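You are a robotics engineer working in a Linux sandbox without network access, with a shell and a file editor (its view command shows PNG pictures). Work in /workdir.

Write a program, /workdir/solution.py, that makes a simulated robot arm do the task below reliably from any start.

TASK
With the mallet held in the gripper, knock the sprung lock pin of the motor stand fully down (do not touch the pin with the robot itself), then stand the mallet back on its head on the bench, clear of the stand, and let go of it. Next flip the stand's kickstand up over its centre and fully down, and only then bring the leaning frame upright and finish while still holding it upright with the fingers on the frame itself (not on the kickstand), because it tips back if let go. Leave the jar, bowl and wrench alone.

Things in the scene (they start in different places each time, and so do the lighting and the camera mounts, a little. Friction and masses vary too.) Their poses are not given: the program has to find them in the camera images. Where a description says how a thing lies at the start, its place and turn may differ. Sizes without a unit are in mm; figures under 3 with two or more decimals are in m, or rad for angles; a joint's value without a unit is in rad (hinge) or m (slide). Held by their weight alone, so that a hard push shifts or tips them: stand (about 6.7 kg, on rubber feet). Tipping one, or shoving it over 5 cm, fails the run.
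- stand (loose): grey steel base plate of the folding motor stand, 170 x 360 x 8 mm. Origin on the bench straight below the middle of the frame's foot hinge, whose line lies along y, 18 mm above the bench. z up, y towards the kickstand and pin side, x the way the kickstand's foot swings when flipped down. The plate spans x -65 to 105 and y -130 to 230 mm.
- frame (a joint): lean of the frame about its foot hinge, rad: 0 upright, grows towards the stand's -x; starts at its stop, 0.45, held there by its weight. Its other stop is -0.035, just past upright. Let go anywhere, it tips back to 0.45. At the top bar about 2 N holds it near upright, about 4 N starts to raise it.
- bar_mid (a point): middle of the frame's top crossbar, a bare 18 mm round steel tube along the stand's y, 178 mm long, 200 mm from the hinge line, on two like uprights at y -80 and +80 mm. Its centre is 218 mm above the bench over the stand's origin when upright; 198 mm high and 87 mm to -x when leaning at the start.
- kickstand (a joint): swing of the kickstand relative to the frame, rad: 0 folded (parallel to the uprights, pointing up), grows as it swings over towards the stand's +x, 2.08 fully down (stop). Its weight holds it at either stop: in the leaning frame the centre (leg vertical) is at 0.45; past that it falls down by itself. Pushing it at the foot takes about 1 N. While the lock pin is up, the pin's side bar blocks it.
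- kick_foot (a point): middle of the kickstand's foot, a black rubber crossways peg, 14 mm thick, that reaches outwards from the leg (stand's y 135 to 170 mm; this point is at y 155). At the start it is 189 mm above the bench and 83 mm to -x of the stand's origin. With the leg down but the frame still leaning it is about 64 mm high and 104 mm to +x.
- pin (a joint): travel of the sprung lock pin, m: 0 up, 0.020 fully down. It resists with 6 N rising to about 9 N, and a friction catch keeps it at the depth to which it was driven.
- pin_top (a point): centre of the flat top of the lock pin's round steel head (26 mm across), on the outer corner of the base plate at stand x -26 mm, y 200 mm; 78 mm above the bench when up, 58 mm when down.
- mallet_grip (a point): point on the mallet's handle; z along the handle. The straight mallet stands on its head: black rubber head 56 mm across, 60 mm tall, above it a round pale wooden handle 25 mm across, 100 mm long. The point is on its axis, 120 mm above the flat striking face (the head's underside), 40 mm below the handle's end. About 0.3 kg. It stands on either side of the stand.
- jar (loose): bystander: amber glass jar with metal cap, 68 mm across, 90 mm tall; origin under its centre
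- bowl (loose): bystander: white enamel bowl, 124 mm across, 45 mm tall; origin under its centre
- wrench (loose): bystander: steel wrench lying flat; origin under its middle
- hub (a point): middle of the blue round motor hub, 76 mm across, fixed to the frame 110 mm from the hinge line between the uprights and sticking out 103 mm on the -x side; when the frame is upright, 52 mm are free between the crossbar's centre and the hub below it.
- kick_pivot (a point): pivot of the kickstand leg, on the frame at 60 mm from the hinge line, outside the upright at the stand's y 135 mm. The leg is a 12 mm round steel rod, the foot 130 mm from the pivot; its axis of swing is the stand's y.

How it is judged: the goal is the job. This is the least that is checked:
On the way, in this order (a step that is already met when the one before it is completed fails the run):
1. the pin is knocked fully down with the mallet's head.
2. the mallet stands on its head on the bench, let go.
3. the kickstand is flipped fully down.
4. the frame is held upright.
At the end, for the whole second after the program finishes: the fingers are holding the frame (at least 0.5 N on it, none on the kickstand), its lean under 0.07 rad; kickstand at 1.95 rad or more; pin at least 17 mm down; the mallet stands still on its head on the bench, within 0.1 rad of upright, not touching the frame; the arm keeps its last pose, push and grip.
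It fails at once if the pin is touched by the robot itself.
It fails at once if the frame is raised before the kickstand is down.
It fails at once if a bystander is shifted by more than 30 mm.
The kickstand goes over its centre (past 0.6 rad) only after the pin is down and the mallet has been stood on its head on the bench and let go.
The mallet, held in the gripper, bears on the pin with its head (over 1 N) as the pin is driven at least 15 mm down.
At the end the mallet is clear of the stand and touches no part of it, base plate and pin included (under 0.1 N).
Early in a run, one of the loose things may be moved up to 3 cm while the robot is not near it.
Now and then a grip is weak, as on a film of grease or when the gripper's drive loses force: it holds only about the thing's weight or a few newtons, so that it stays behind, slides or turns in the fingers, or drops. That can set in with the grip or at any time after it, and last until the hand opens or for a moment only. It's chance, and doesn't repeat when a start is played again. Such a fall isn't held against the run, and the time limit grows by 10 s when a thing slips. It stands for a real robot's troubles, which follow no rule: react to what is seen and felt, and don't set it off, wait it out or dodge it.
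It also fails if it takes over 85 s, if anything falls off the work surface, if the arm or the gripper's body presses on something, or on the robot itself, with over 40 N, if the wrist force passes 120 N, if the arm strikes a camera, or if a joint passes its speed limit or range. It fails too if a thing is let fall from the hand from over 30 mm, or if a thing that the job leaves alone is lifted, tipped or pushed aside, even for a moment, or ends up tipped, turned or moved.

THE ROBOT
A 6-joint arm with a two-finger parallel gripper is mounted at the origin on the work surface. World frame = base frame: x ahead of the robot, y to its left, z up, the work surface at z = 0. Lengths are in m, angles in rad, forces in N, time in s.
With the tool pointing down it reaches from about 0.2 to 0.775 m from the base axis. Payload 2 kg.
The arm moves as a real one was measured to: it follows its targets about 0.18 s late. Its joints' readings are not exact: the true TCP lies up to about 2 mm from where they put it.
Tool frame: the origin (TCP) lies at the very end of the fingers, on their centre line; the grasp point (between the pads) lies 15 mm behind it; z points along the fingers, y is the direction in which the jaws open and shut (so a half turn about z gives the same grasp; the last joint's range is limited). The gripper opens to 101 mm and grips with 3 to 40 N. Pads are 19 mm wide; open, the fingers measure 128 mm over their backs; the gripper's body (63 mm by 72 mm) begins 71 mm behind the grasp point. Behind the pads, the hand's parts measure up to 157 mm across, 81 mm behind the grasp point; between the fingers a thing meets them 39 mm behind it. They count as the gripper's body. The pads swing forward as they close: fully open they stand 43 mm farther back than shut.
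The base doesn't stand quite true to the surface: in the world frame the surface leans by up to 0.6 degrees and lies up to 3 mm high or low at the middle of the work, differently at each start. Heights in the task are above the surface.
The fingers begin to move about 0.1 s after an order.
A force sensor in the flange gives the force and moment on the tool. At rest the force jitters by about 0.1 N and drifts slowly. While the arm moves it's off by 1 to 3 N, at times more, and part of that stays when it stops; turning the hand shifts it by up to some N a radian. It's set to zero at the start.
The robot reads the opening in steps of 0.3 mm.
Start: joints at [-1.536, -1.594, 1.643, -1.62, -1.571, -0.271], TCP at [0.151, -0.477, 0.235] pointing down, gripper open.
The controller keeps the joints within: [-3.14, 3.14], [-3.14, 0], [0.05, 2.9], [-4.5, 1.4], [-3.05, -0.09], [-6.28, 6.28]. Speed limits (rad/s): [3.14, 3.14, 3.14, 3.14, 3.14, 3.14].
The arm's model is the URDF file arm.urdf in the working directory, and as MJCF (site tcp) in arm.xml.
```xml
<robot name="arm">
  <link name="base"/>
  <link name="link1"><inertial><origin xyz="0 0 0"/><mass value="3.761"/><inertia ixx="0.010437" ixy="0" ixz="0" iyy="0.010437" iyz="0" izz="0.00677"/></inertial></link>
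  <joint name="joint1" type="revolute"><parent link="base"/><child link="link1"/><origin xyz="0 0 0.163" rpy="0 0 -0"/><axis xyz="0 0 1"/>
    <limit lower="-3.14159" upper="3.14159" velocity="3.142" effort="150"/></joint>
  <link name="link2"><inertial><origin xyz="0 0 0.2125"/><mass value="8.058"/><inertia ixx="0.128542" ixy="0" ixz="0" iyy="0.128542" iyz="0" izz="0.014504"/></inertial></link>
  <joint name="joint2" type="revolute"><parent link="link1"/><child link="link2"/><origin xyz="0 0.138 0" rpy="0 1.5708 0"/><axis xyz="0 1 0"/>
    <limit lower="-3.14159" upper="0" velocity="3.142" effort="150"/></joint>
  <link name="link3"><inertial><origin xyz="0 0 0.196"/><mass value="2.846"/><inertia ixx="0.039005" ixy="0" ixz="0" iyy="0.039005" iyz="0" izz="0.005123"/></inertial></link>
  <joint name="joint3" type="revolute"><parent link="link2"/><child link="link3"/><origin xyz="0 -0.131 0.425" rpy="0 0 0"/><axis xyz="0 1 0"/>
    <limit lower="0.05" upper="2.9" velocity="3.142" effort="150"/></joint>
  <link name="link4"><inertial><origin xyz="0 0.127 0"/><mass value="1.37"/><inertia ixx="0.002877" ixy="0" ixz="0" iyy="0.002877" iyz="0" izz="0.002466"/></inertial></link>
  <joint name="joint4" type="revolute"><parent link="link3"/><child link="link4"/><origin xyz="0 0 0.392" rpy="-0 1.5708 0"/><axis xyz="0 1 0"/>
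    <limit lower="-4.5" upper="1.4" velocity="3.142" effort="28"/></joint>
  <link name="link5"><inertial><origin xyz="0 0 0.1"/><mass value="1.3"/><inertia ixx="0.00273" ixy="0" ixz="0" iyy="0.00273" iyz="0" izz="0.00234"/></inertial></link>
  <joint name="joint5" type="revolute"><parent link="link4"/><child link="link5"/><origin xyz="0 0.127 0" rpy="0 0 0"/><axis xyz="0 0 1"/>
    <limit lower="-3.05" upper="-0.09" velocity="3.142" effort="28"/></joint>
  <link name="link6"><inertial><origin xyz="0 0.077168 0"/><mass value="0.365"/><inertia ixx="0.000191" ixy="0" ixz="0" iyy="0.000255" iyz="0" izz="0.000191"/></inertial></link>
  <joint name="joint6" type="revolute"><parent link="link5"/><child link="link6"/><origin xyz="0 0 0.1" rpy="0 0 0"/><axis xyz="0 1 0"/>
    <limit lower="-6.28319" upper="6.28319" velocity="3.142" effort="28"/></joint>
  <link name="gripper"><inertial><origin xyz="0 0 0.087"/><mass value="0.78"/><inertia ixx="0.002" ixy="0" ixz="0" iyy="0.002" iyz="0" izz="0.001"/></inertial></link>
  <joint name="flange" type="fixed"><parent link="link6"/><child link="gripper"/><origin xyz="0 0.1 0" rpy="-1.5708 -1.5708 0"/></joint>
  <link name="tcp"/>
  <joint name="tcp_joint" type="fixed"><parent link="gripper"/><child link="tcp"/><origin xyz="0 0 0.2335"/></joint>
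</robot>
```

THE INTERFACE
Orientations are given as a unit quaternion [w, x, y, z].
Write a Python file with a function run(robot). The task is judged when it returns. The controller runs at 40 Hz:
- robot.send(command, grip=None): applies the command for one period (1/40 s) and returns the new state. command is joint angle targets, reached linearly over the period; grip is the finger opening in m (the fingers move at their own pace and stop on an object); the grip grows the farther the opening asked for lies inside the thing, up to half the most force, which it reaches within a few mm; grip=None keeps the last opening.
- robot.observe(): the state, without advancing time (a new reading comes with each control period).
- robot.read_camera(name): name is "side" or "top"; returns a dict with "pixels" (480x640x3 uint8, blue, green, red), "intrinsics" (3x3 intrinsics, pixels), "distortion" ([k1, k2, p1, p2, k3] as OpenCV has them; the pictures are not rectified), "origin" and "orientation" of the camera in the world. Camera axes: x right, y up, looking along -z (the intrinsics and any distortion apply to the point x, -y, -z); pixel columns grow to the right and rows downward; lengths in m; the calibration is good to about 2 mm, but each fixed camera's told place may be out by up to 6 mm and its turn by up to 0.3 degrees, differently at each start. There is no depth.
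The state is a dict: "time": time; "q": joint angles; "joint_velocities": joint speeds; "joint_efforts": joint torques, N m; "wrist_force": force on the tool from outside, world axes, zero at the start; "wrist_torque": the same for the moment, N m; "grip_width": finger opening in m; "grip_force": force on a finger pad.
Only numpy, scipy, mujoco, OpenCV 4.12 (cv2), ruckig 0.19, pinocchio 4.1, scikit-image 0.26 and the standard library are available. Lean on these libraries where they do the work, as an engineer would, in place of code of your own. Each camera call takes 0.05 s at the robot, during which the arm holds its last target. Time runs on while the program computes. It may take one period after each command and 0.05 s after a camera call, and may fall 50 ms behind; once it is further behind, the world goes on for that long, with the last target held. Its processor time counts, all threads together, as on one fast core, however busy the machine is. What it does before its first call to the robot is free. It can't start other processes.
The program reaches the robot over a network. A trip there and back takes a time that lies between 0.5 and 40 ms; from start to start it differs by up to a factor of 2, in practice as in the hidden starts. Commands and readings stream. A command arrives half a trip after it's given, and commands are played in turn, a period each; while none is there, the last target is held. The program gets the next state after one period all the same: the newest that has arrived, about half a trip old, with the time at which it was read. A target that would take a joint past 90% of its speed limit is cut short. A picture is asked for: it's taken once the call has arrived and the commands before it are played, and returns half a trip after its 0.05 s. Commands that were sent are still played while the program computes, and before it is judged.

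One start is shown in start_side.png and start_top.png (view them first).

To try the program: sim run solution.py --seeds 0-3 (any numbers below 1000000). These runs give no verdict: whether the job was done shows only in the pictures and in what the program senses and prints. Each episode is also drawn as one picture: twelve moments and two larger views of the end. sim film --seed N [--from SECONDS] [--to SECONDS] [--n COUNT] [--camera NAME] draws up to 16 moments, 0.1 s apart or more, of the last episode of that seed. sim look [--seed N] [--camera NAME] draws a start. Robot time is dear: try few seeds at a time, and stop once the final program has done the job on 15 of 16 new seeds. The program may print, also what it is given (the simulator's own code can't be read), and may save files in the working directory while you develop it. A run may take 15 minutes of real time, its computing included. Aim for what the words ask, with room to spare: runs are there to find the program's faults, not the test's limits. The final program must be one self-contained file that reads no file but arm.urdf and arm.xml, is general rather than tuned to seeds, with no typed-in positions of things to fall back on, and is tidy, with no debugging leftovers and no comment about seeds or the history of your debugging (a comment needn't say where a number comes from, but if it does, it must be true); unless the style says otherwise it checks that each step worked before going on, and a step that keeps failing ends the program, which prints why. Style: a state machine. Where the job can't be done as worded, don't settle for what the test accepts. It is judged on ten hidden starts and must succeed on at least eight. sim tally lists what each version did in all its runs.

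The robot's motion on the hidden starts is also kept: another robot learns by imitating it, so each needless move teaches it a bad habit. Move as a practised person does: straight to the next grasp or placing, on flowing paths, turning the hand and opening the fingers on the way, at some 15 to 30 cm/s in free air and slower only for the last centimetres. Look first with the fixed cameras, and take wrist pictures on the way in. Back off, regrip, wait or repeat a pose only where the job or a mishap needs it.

View /workdir/start_side.png

View /workdir/start_top.png

```bash
cd /workdir; ls -la; cat arm.xml; sim --help; nproc; python -V
```

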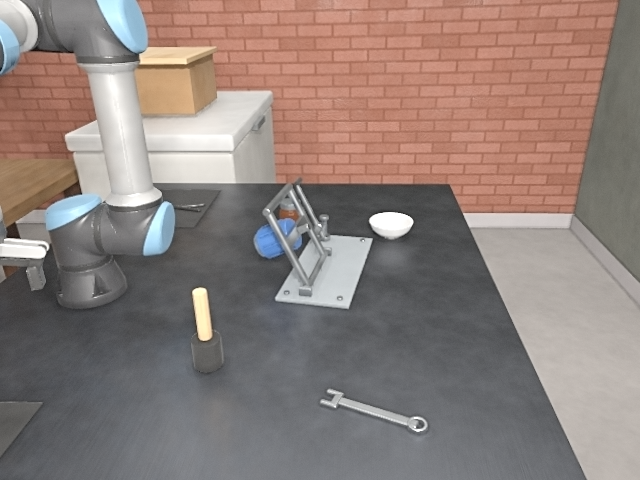

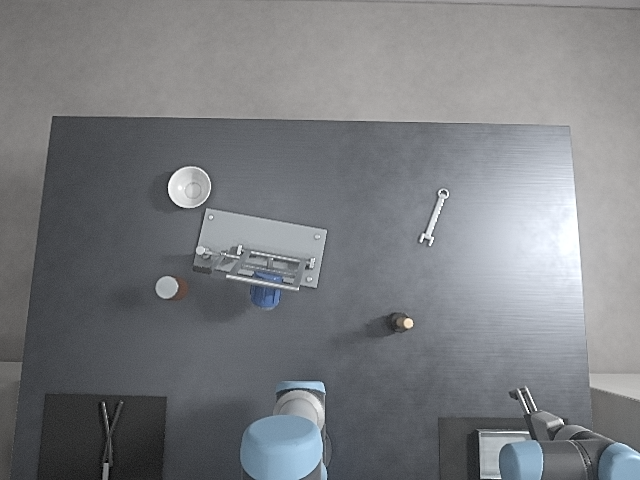

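```text
total 776
drwxr-xr-x  3 agent agent   4096 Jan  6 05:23 .
drwxr-xr-x 23 root  root    4096 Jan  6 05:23 ..
-rw-r--r--  1 agent agent   2854 Jan  1  1970 arm.urdf
-rw-r--r--  1 agent agent   1909 Jan  1  1970 arm.xml
drwxr-xr-x  2 agent agent   4096 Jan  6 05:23 pics
-rw-r--r--  1 agent agent 377789 Jan  1  1970 start_side.png
-rw-r--r--  1 agent agent 390339 Jan  1  1970 start_top.png
<mujoco model="arm">
  <compiler angle="radian" eulerseq="XYZ"/>
  <worldbody>
    <body name="link1" pos="0 0 0.163" euler="0 0 -0">
      <joint name="joint1" axis="0 0 1" range="-3.14159 3.14159" armature="2.91"/>
      <inertial pos="0 0 0" mass="3.761" fullinertia="0.010437 0.010437 0.00677 0 0 0"/>
      <body name="link2" pos="0 0.138 0" euler="0 1.5708 0">
        <joint name="joint2" axis="0 1 0" range="-3.14159 0" armature="2.91"/>
        <inertial pos="0 0 0.2125" mass="8.058" fullinertia="0.128542 0.128542 0.014504 0 0 0"/>
        <body name="link3" pos="0 -0.131 0.425" euler="0 0 0">
          <joint name="joint3" axis="0 1 0" range="0.05 2.9" armature="2.58"/>
          <inertial pos="0 0 0.196" mass="2.846" fullinertia="0.039005 0.039005 0.005123 0 0 0"/>
          <body name="link4" pos="0 0 0.392" euler="-0 1.5708 0">
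            <joint name="joint4" axis="0 1 0" range="-4.5 1.4" armature="0.302"/>
            <inertial pos="0 0.127 0" mass="1.37" fullinertia="0.002877 0.002877 0.002466 0 0 0"/>
            <body name="link5" pos="0 0.127 0" euler="0 0 0">
              <joint name="joint5" axis="0 0 1" range="-3.05 -0.09" armature="0.297"/>
              <inertial pos="0 0 0.1" mass="1.3" fullinertia="0.00273 0.00273 0.00234 0 0 0"/>
              <body name="link6" pos="0 0 0.1" euler="0 0 0">
                <joint name="joint6" axis="0 1 0" range="-6.28319 6.28319" armature="0.292"/>
                <inertial pos="0 0.077168 0" mass="0.365" fullinertia="0.000191 0.000255 0.000191 0 0 0"/>
                <body name="gripper" pos="0 0.1 0" euler="-1.5708 -1.5708 0">
                  <inertial pos="0 0 0.087" mass="0.78" diaginertia="0.002 0.002 0.001"/>
                  <site name="tcp" pos="0 0 0.2335"/>
                </body>
              </body>
            </body>
          </body>
        </body>
      </body>
    </body>
  </worldbody>
</mujoco>usage: sim [-h] {run,look,film,tally} ...

positional arguments:
  {run,look,film,tally}

options:
  -h, --help            show this help message and exit
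4
Python 3.13.15
```

```bash
cd /workdir; sim run --help; sim look --help; sim film --help; sim tally; ls pics; sim look --seed 1; ls pics
```

```text
usage: sim run [-h] [--seeds SEEDS] [--film] program

positional arguments:
  program

options:
  -h, --help     show this help message and exit
  --seeds SEEDS
  --film
usage: sim look [-h] [--seed SEED] [--camera CAMERA]

options:
  -h, --help       show this help message and exit
  --seed SEED
  --camera CAMERA
usage: sim film [-h] [--seed SEED] [--from START] [--to STOP] [--n N]
                [--camera CAMERA]

options:
  -h, --help       show this help message and exit
  --seed SEED
  --from START
  --to STOP
  --n N
  --camera CAMERA
no runs yet
picture: /workdir/pics/look_1.png
look_1.png
```

View /workdir/pics/look_1.png

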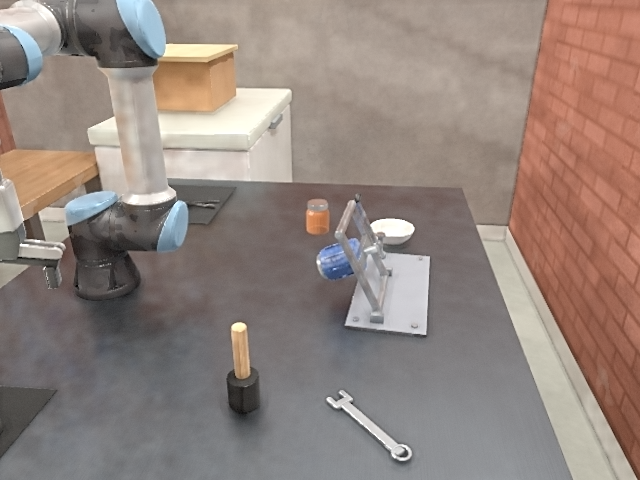

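```bash
cd /workdir; mkdir -p data dev; cat > dev/capture.py <<'E'
import pickle, time, os, glob
import numpy as np
def run(robot):
    s=robot.observe()
    d={'state':s}
    for n in ('top','side'):
        d[n]=robot.read_camera(n)
    k=int(time.time()*1000)
    pickle.dump(d,open(f'/workdir/data/cap_{k}_{os.getpid()}.pkl','wb'))
    print(k,os.getpid(),s)
    for n in ('top','side'):
        print({a:np.round(b,4).tolist() for a,b in d[n].items() if a!='pixels'})
E
time sim run dev/capture.py --seeds 0-3; ls data pics
```

```text
seed 0: ran (1.42 s)
  peaks (forces smoothed over 0.04 s; joint_speed as a share of its limit): {'wrist_N': 0.03, 'joint_speed': 0.0}
  printed:
    1799213078529 983 {'time': 0.0, 'q': array([-1.5363  , -1.5939  ,  1.6434  , -1.6203  , -1.5708  , -0.271308]), 'joint_velocities': array([ 1.42809408e-03, -9.64178448e-04, -4.19425101e-03, -1.98467699e-05,
           -3.06709793e-03, -2.43061120e-05]), 'joint_efforts': array([-5.92975977e-02, -2.10627102e+01, -2.25291816e+01, -2.44601351e+00,
           -7.39115664e-03,  1.29012409e-02]), 'wrist_force': array([0., 0., 0.]), 'wrist_torque': array([-6.89360063e-05, -9.69951632e-04,  5.86733829e-04]), 'grip_force': 0.0, 'grip_width': 0.100737}
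    {'intrinsics': [[444.1659, 0.0, 315.381], [0.0, 444.1659, 238.0532], [0.0, 0.0, 1.0]], 'distortion': [-0.0236, 0.0, 0.0, 0.0, 0.0], 'origin': [0.3471, -0.0415, 1.2778], 'orientation': [0.7083, 0.0615, -0.0573, -0.7009]}
    {'intrinsics': [[525.4601, 0.0, 320.2013], [0.0, 525.4601, 243.8832], [0.0, 0.0, 1.0]], 'distortion': [0.0511, 0.0, 0.0, 0.0, 0.0], 'origin': [0.6332, -1.0629, 0.651], 'orientation': [0.8495, 0.526, 0.0268, 0.0314]}
seed 1: ran (1.42 s)
  peaks (forces smoothed over 0.04 s; joint_speed as a share of its limit): {'wrist_N': 0.02, 'joint_speed': 0.0}
  printed:
    1799213077910 987 {'time': 0.0, 'q': array([-1.5363  , -1.5939  ,  1.6434  , -1.6203  , -1.5708  , -0.271296]), 'joint_velocities': array([-0.00018586,  0.00088028, -0.00246428, -0.00055064,  0.00406721,
            0.0020791 ]), 'joint_efforts': array([  0.21986809, -21.34864997, -22.49724687,  -2.43105024,
             0.04259254,   0.0300966 ]), 'wrist_force': array([0., 0., 0.]), 'wrist_torque': array([0.01124229, 0.00749443, 0.00423622]), 'grip_force': 0.0, 'grip_width': 0.100737}
    {'intrinsics': [[444.1659, 0.0, 315.381], [0.0, 444.1659, 238.0532], [0.0, 0.0, 1.0]], 'distortion': [-0.0236, 0.0, 0.0, 0.0, 0.0], 'origin': [0.3567, -0.013, 1.2585], 'orientation': [0.7105, 0.0491, -0.0674, -0.6988]}
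    {'intrinsics': [[525.4601, 0.0, 320.2013], [0.0, 525.4601, 243.8832], [0.0, 0.0, 1.0]], 'distortion': [0.0511, 0.0, 0.0, 0.0, 0.0], 'origin': [0.6549, -1.0615, 0.6494], 'orientation': [0.8461, 0.53, 0.0368, 0.0443]}
seed 2: ran (1.42 s)
  peaks (forces smoothed over 0.04 s; joint_speed as a share of its limit): {'wrist_N': 0.02, 'joint_speed': 0.0}
  printed:
    1799213078336 986 {'time': 0.0, 'q': array([-1.5363  , -1.5939  ,  1.6434  , -1.6203  , -1.5708  , -0.271296]), 'joint_velocities': array([-0.00100719, -0.00135693,  0.00163761,  0.00155932,  0.00147222,
           -0.00210846]), 'joint_efforts': array([-1.21406047e-01, -2.10793830e+01, -2.25335363e+01, -2.44884984e+00,
           -7.96218328e-03, -2.31924403e-02]), 'wrist_force': array([0., 0., 0.]), 'wrist_torque': array([-0.00017258,  0.00163326,  0.00123163]), 'grip_force': 0.0, 'grip_width': 0.100737}
    {'intrinsics': [[444.1659, 0.0, 315.381], [0.0, 444.1659, 238.0532], [0.0, 0.0, 1.0]], 'distortion': [-0.0236, 0.0, 0.0, 0.0, 0.0], 'origin': [0.3419, -0.0511, 1.2572], 'orientation': [-0.7042, -0.0732, 0.0465, 0.7047]}
    {'intrinsics': [[525.4601, 0.0, 320.2013], [0.0, 525.4601, 243.8832], [0.0, 0.0, 1.0]], 'distortion': [0.0511, 0.0, 0.0, 0.0, 0.0], 'origin': [0.6334, -1.0555, 0.6505], 'orientation': [0.8434, 0.5348, 0.0157, 0.0497]}
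seed 3: ran (1.41 s)
  peaks (forces smoothed over 0.04 s; joint_speed as a share of its limit): {'wrist_N': 0.03, 'joint_speed': 0.0}
  printed:
    1799213078378 989 {'time': 0.0, 'q': array([-1.5363  , -1.5939  ,  1.6434  , -1.6203  , -1.5708  , -0.271296]), 'joint_velocities': array([-7.49038171e-04,  1.61517574e-03, -4.01981115e-05,  2.13597833e-03,
           -1.01286118e-03, -1.69625156e-03]), 'joint_efforts': array([-2.50949001e-01, -2.13075144e+01, -2.25284316e+01, -2.40501980e+00,
           -6.37500396e-03, -4.58453001e-03]), 'wrist_force': array([0., 0., 0.]), 'wrist_torque': array([-0.00885043,  0.00138622,  0.00674691]), 'grip_force': 0.0, 'grip_width': 0.100737}
    {'intrinsics': [[444.1659, 0.0, 315.381], [0.0, 444.1659, 238.0532], [0.0, 0.0, 1.0]], 'distortion': [-0.0236, 0.0, 0.0, 0.0, 0.0], 'origin': [0.3602, -0.0496, 1.2871], 'orientation': [0.7105, 0.0513, -0.0457, -0.7003]}
    {'intrinsics': [[525.4601, 0.0, 320.2013], [0.0, 525.4601, 243.8832], [0.0, 0.0, 1.0]], 'distortion': [0.0511, 0.0, 0.0, 0.0, 0.0], 'origin': [0.6441, -1.0506, 0.6426], 'orientation': [0.8485, 0.5259, 0.0215, 0.0554]}
4 run
data:
cap_1799213077910_987.pkl
cap_1799213078336_986.pkl
cap_1799213078378_989.pkl
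cap_1799213078529_983.pkl

pics:
look_1.png

real	0m3.654s
user	0m0.028s
sys	0m0.004s
```

```bash
cd /workdir; sim run dev/capture.py --seeds 4-23 > data/log.txt; grep -E "^seed|^    1799" data/log.txt | cut -c1-24 | paste - - > data/map.txt
cat > dev/ren.py <<'E'
import os,re
m={0:'1799213078529_983',1:'1799213077910_987',2:'1799213078336_986',3:'1799213078378_989'}
for l in open('data/map.txt'):
    t=l.split(); m[int(t[1][:-1])]=[x for x in t if x.startswith('1799')][0]
import glob
for s,k in m.items():
    g=glob.glob(f'data/cap_{k}*'); assert len(g)==1,(s,g); os.rename(g[0],f'data/s{s}.pkl')
E
python dev/ren.py; ls data
cat > dev/mont.py <<'E'
import pickle,cv2,numpy as np
for cam in('top','side'):
  for j in range(2):
    ims=[pickle.load(open(f'data/s{s}.pkl','rb'))[cam]['pixels'] for s in range(12*j,12*j+12)]
    cv2.imwrite(f'pics/m_{cam}{j}.png',np.vstack([np.hstack(ims[i:i+3]) for i in range(0,12,3)]))
E
python dev/mont.py
```

View /workdir/pics/m_top0.png

View /workdir/pics/m_side0.png

```text
log.txt
map.txt
s0.pkl
s1.pkl
s10.pkl
s11.pkl
s12.pkl
s13.pkl
s14.pkl
s15.pkl
s16.pkl
s17.pkl
s18.pkl
s19.pkl
s2.pkl
s20.pkl
s21.pkl
s22.pkl
s23.pkl
s3.pkl
s4.pkl
s5.pkl
s6.pkl
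s7.pkl
s8.pkl
s9.pkl
```

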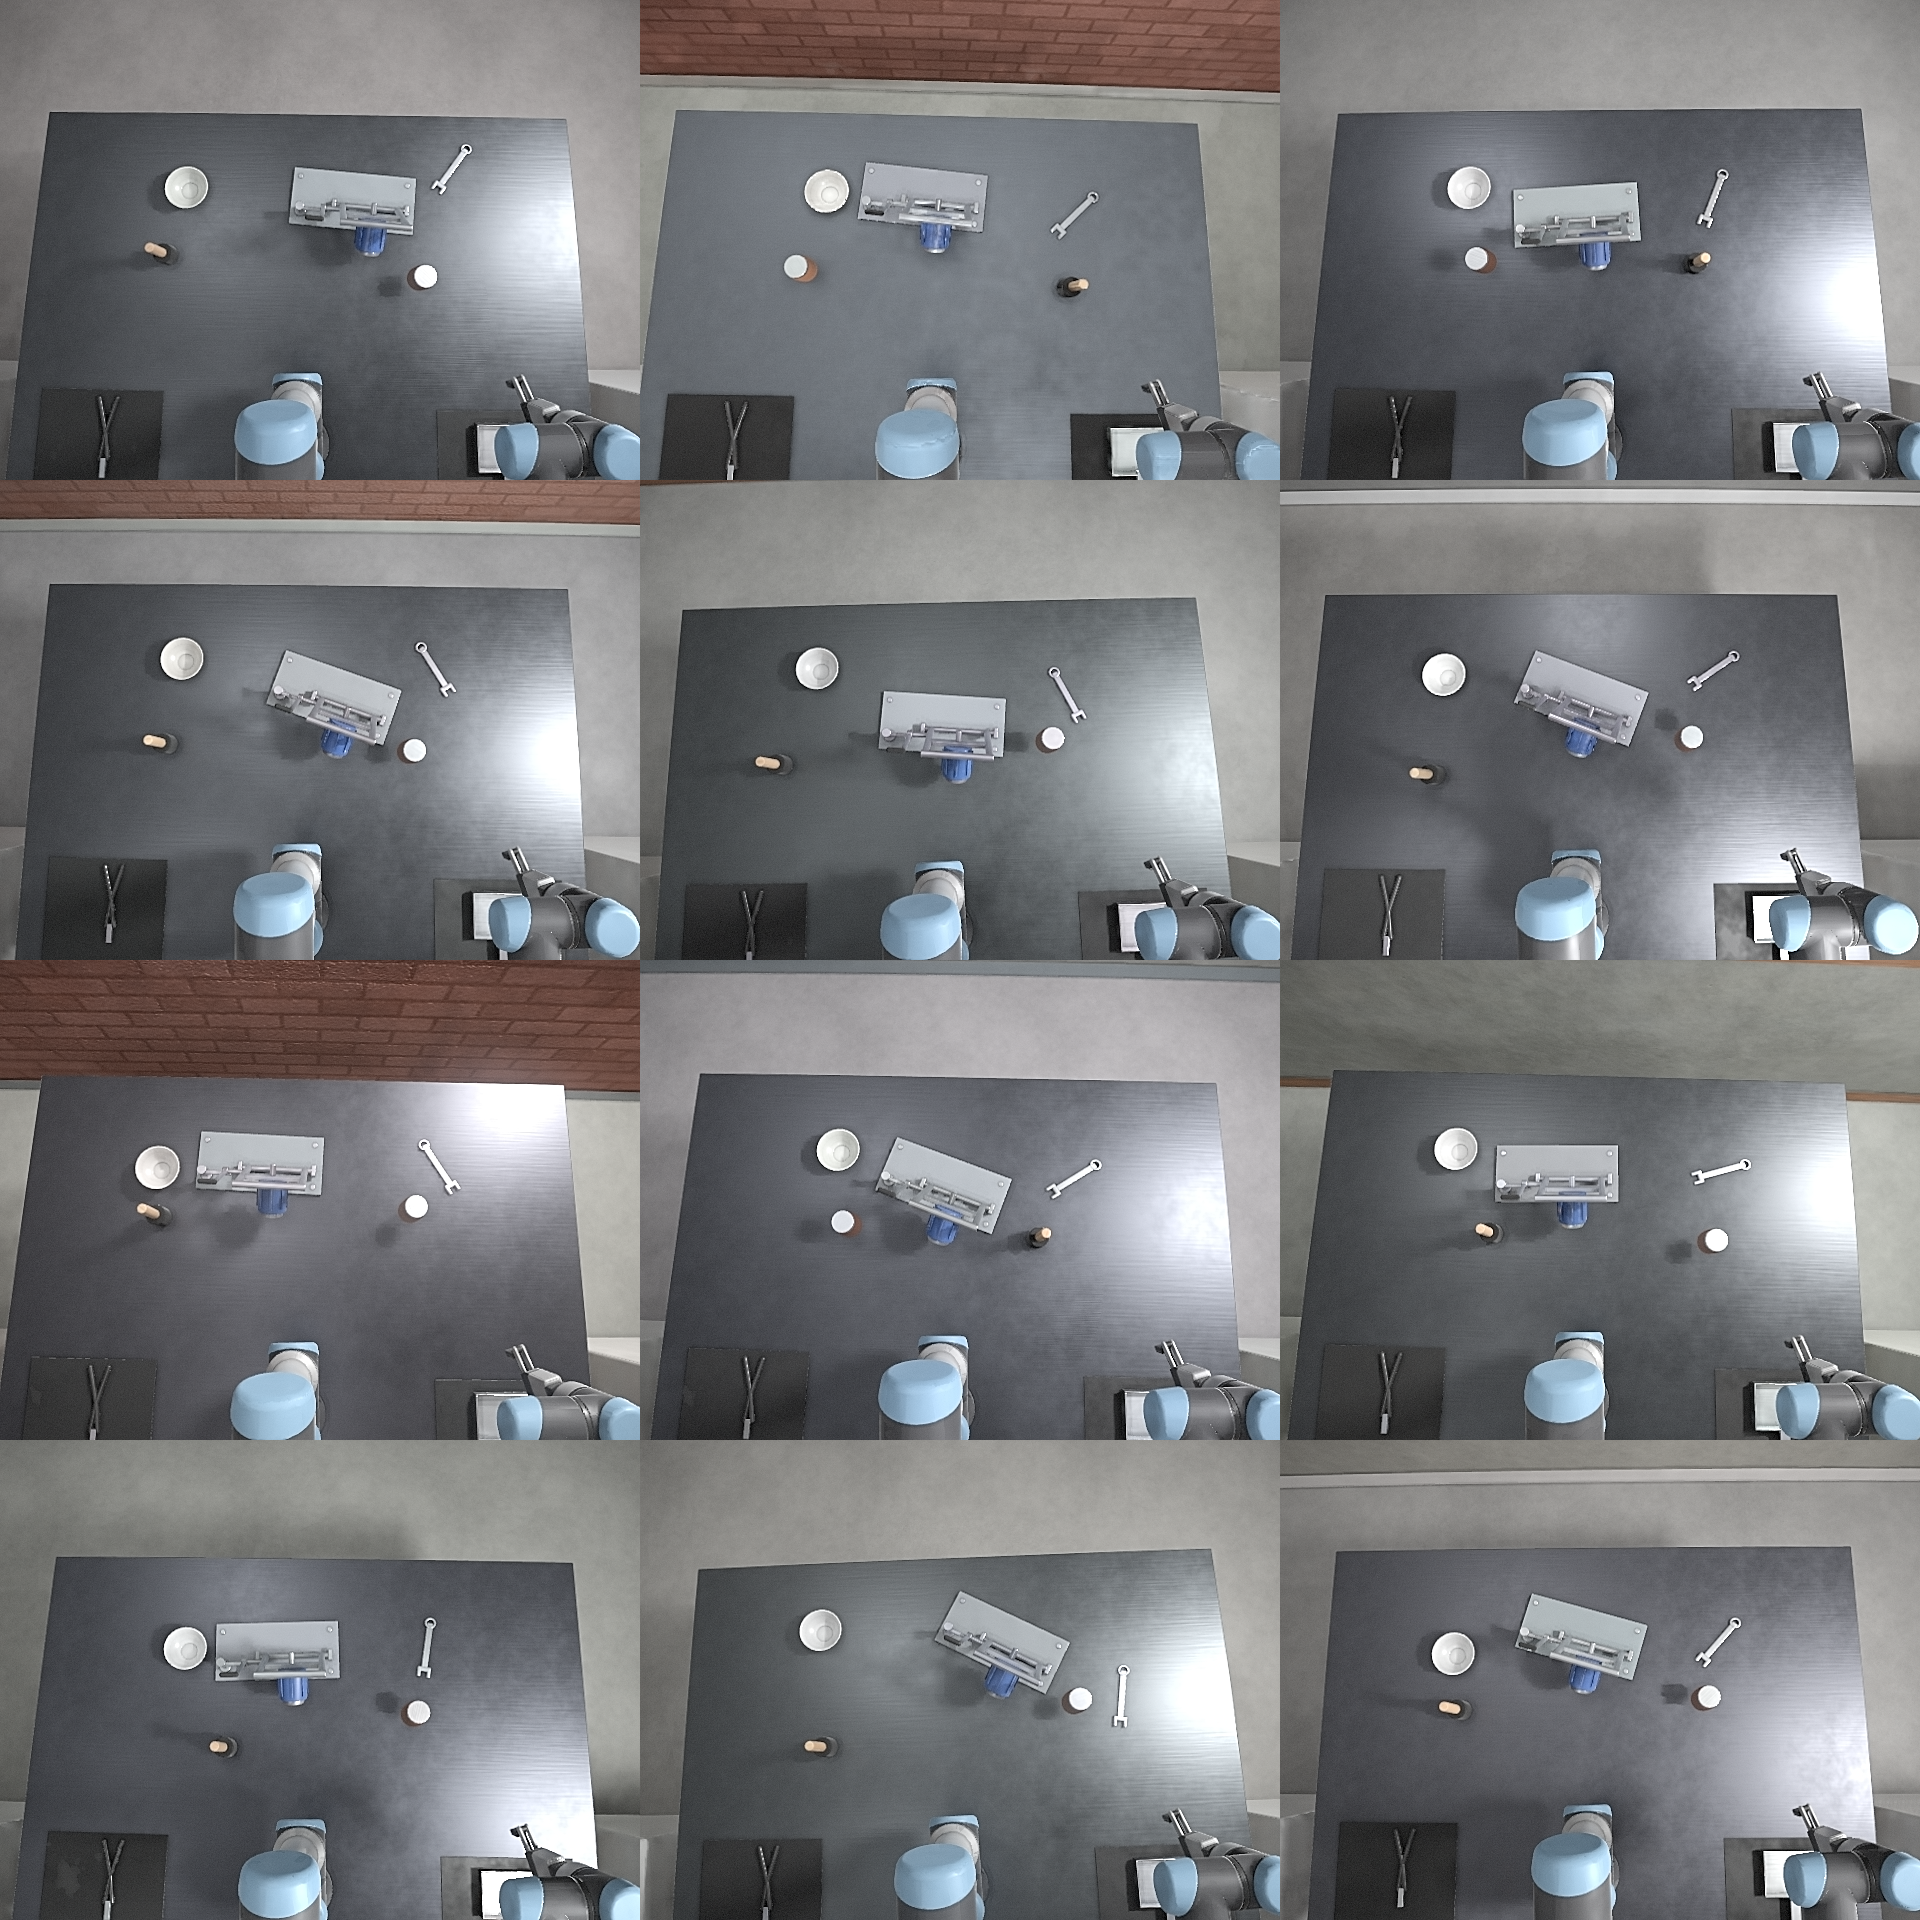

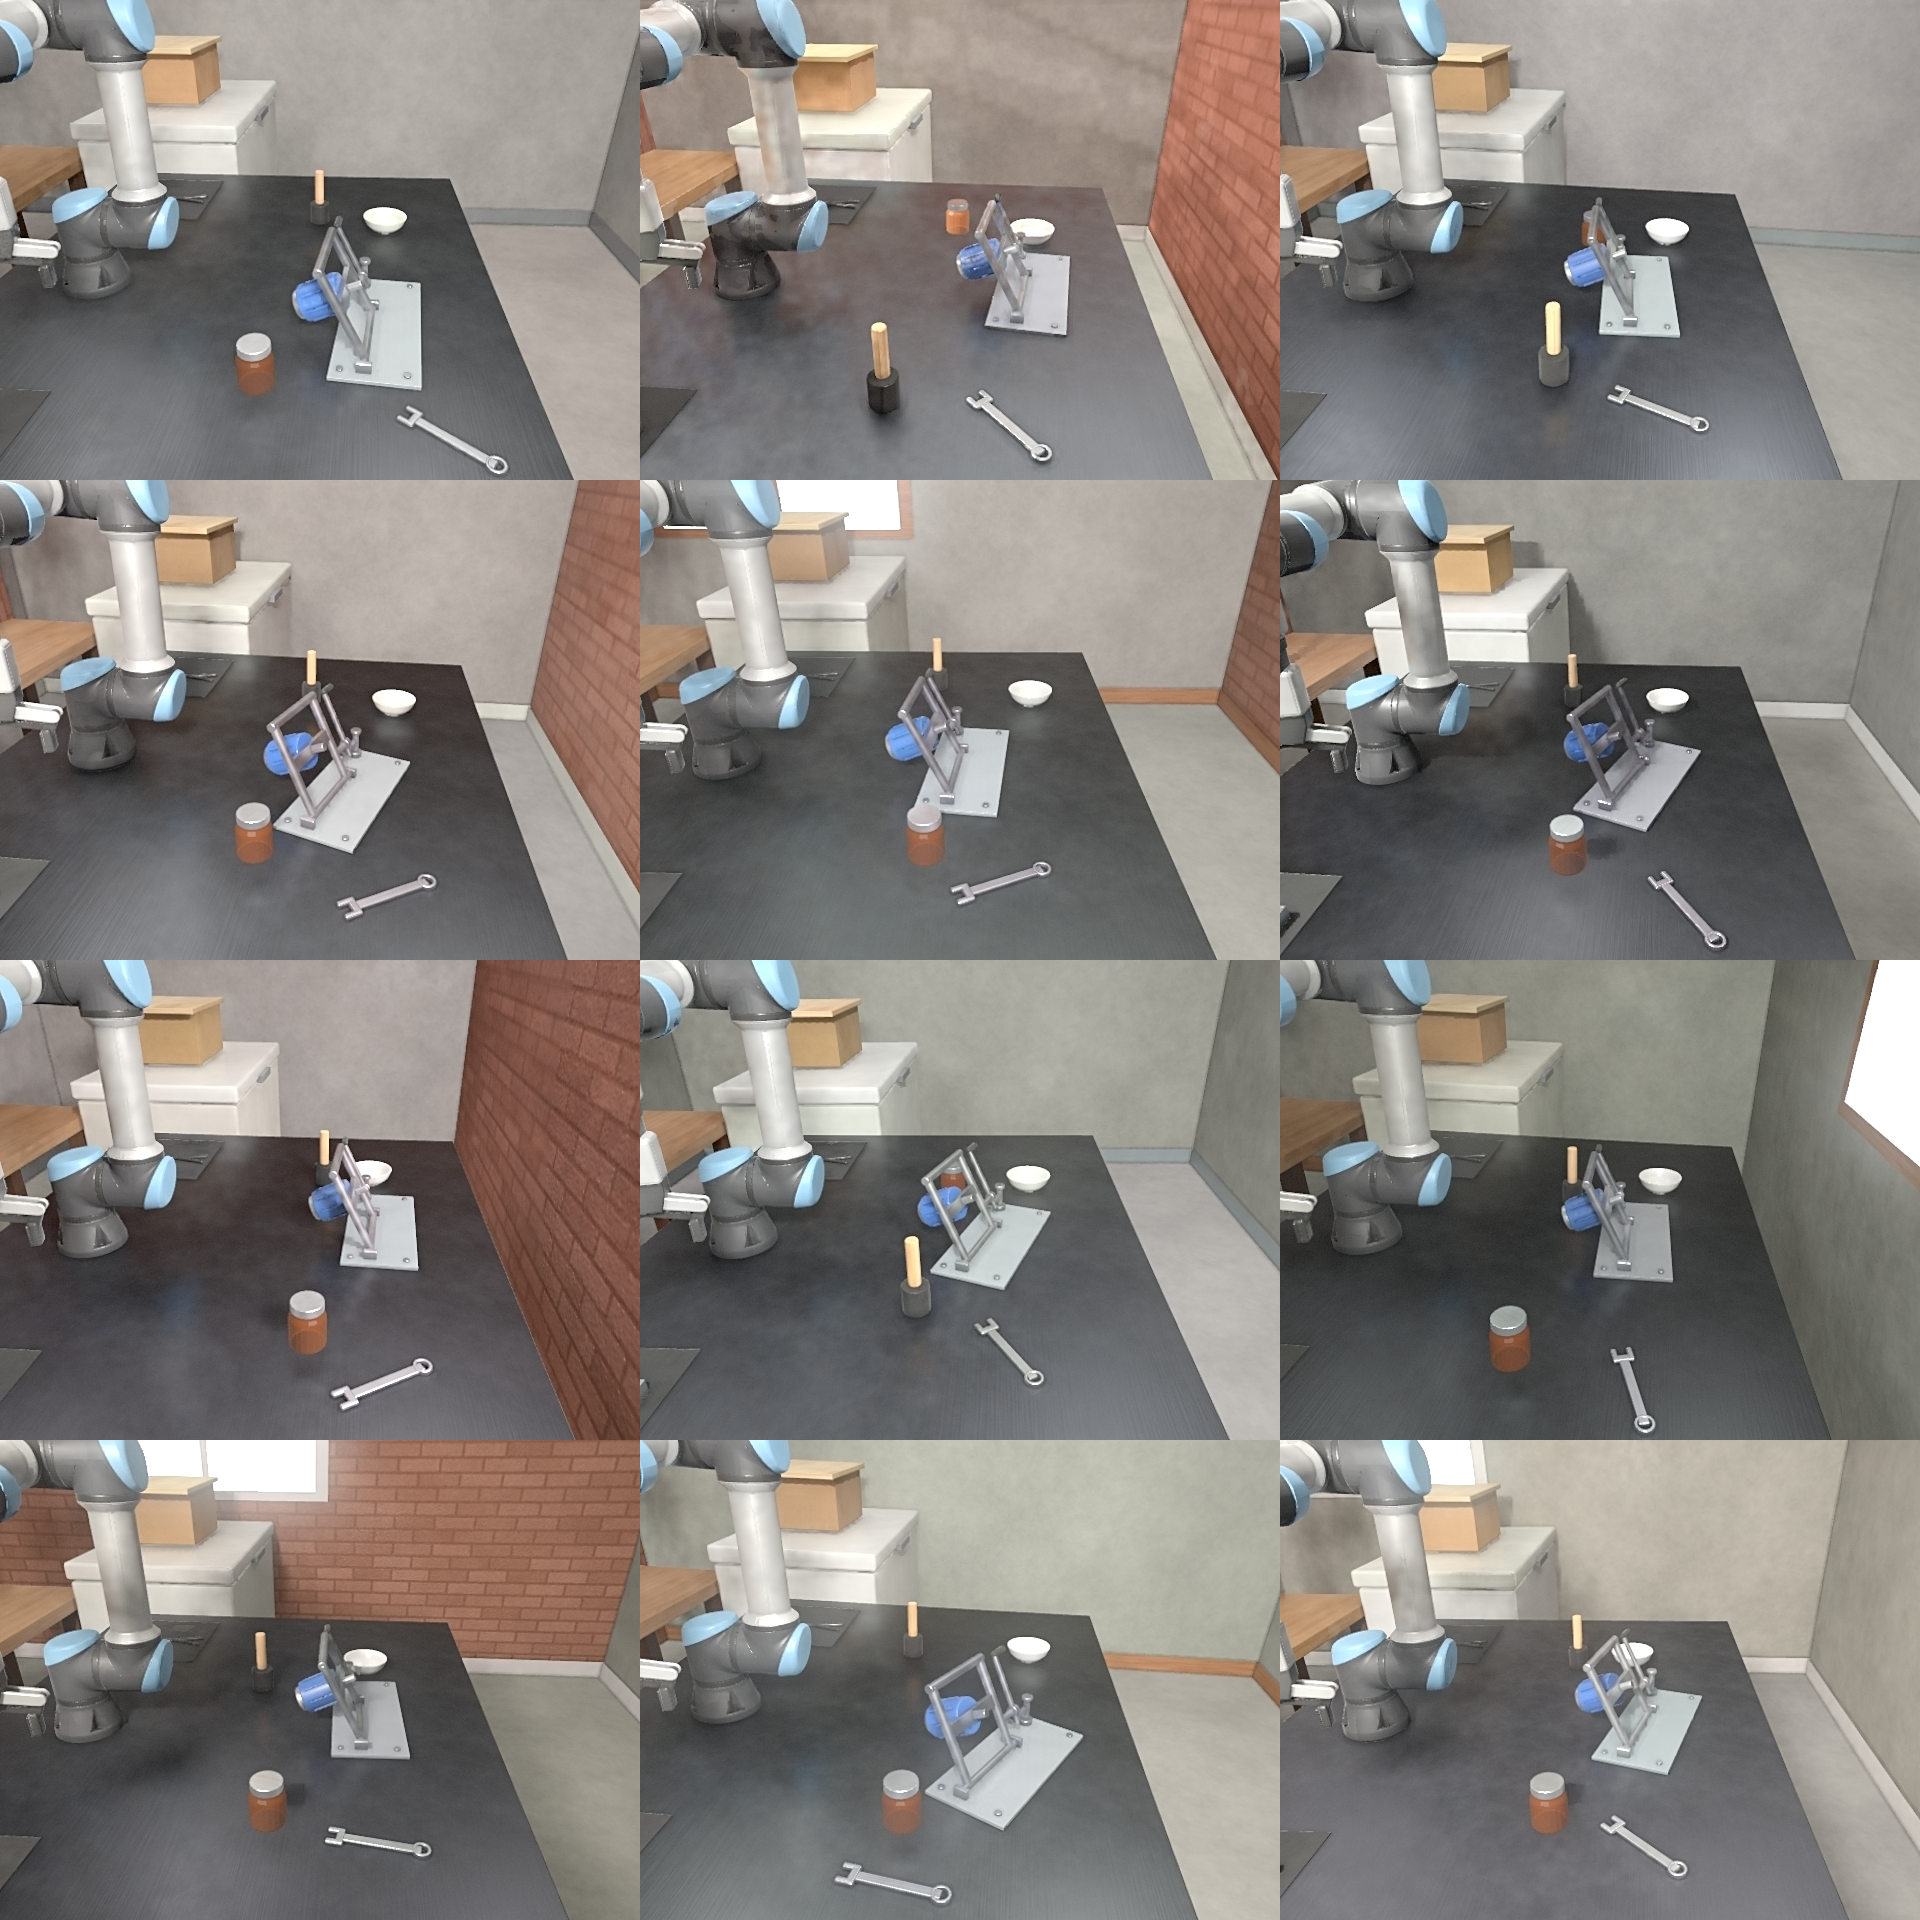

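```bash
cd /workdir; cat > dev/zoom.py <<'E'
import pickle,cv2,numpy as np
L=lambda s,c:pickle.load(open(f'data/s{s}.pkl','rb'))[c]['pixels']
z=lambda im,x,y,w,h,k:cv2.resize(im[y:y+h,x:x+w],None,fx=k,fy=k,interpolation=cv2.INTER_CUBIC)
a=np.hstack([z(L(10,'side'),275,195,180,200,5),z(L(3,'side'),245,185,180,200,5)])
b=np.hstack([z(L(10,'top'),285,140,150,125,6),z(L(4,'top'),230,190,150,125,6)])
cv2.imwrite('pics/z.png',np.vstack([a,b]))
E
python dev/zoom.py
```

View /workdir/pics/z.png

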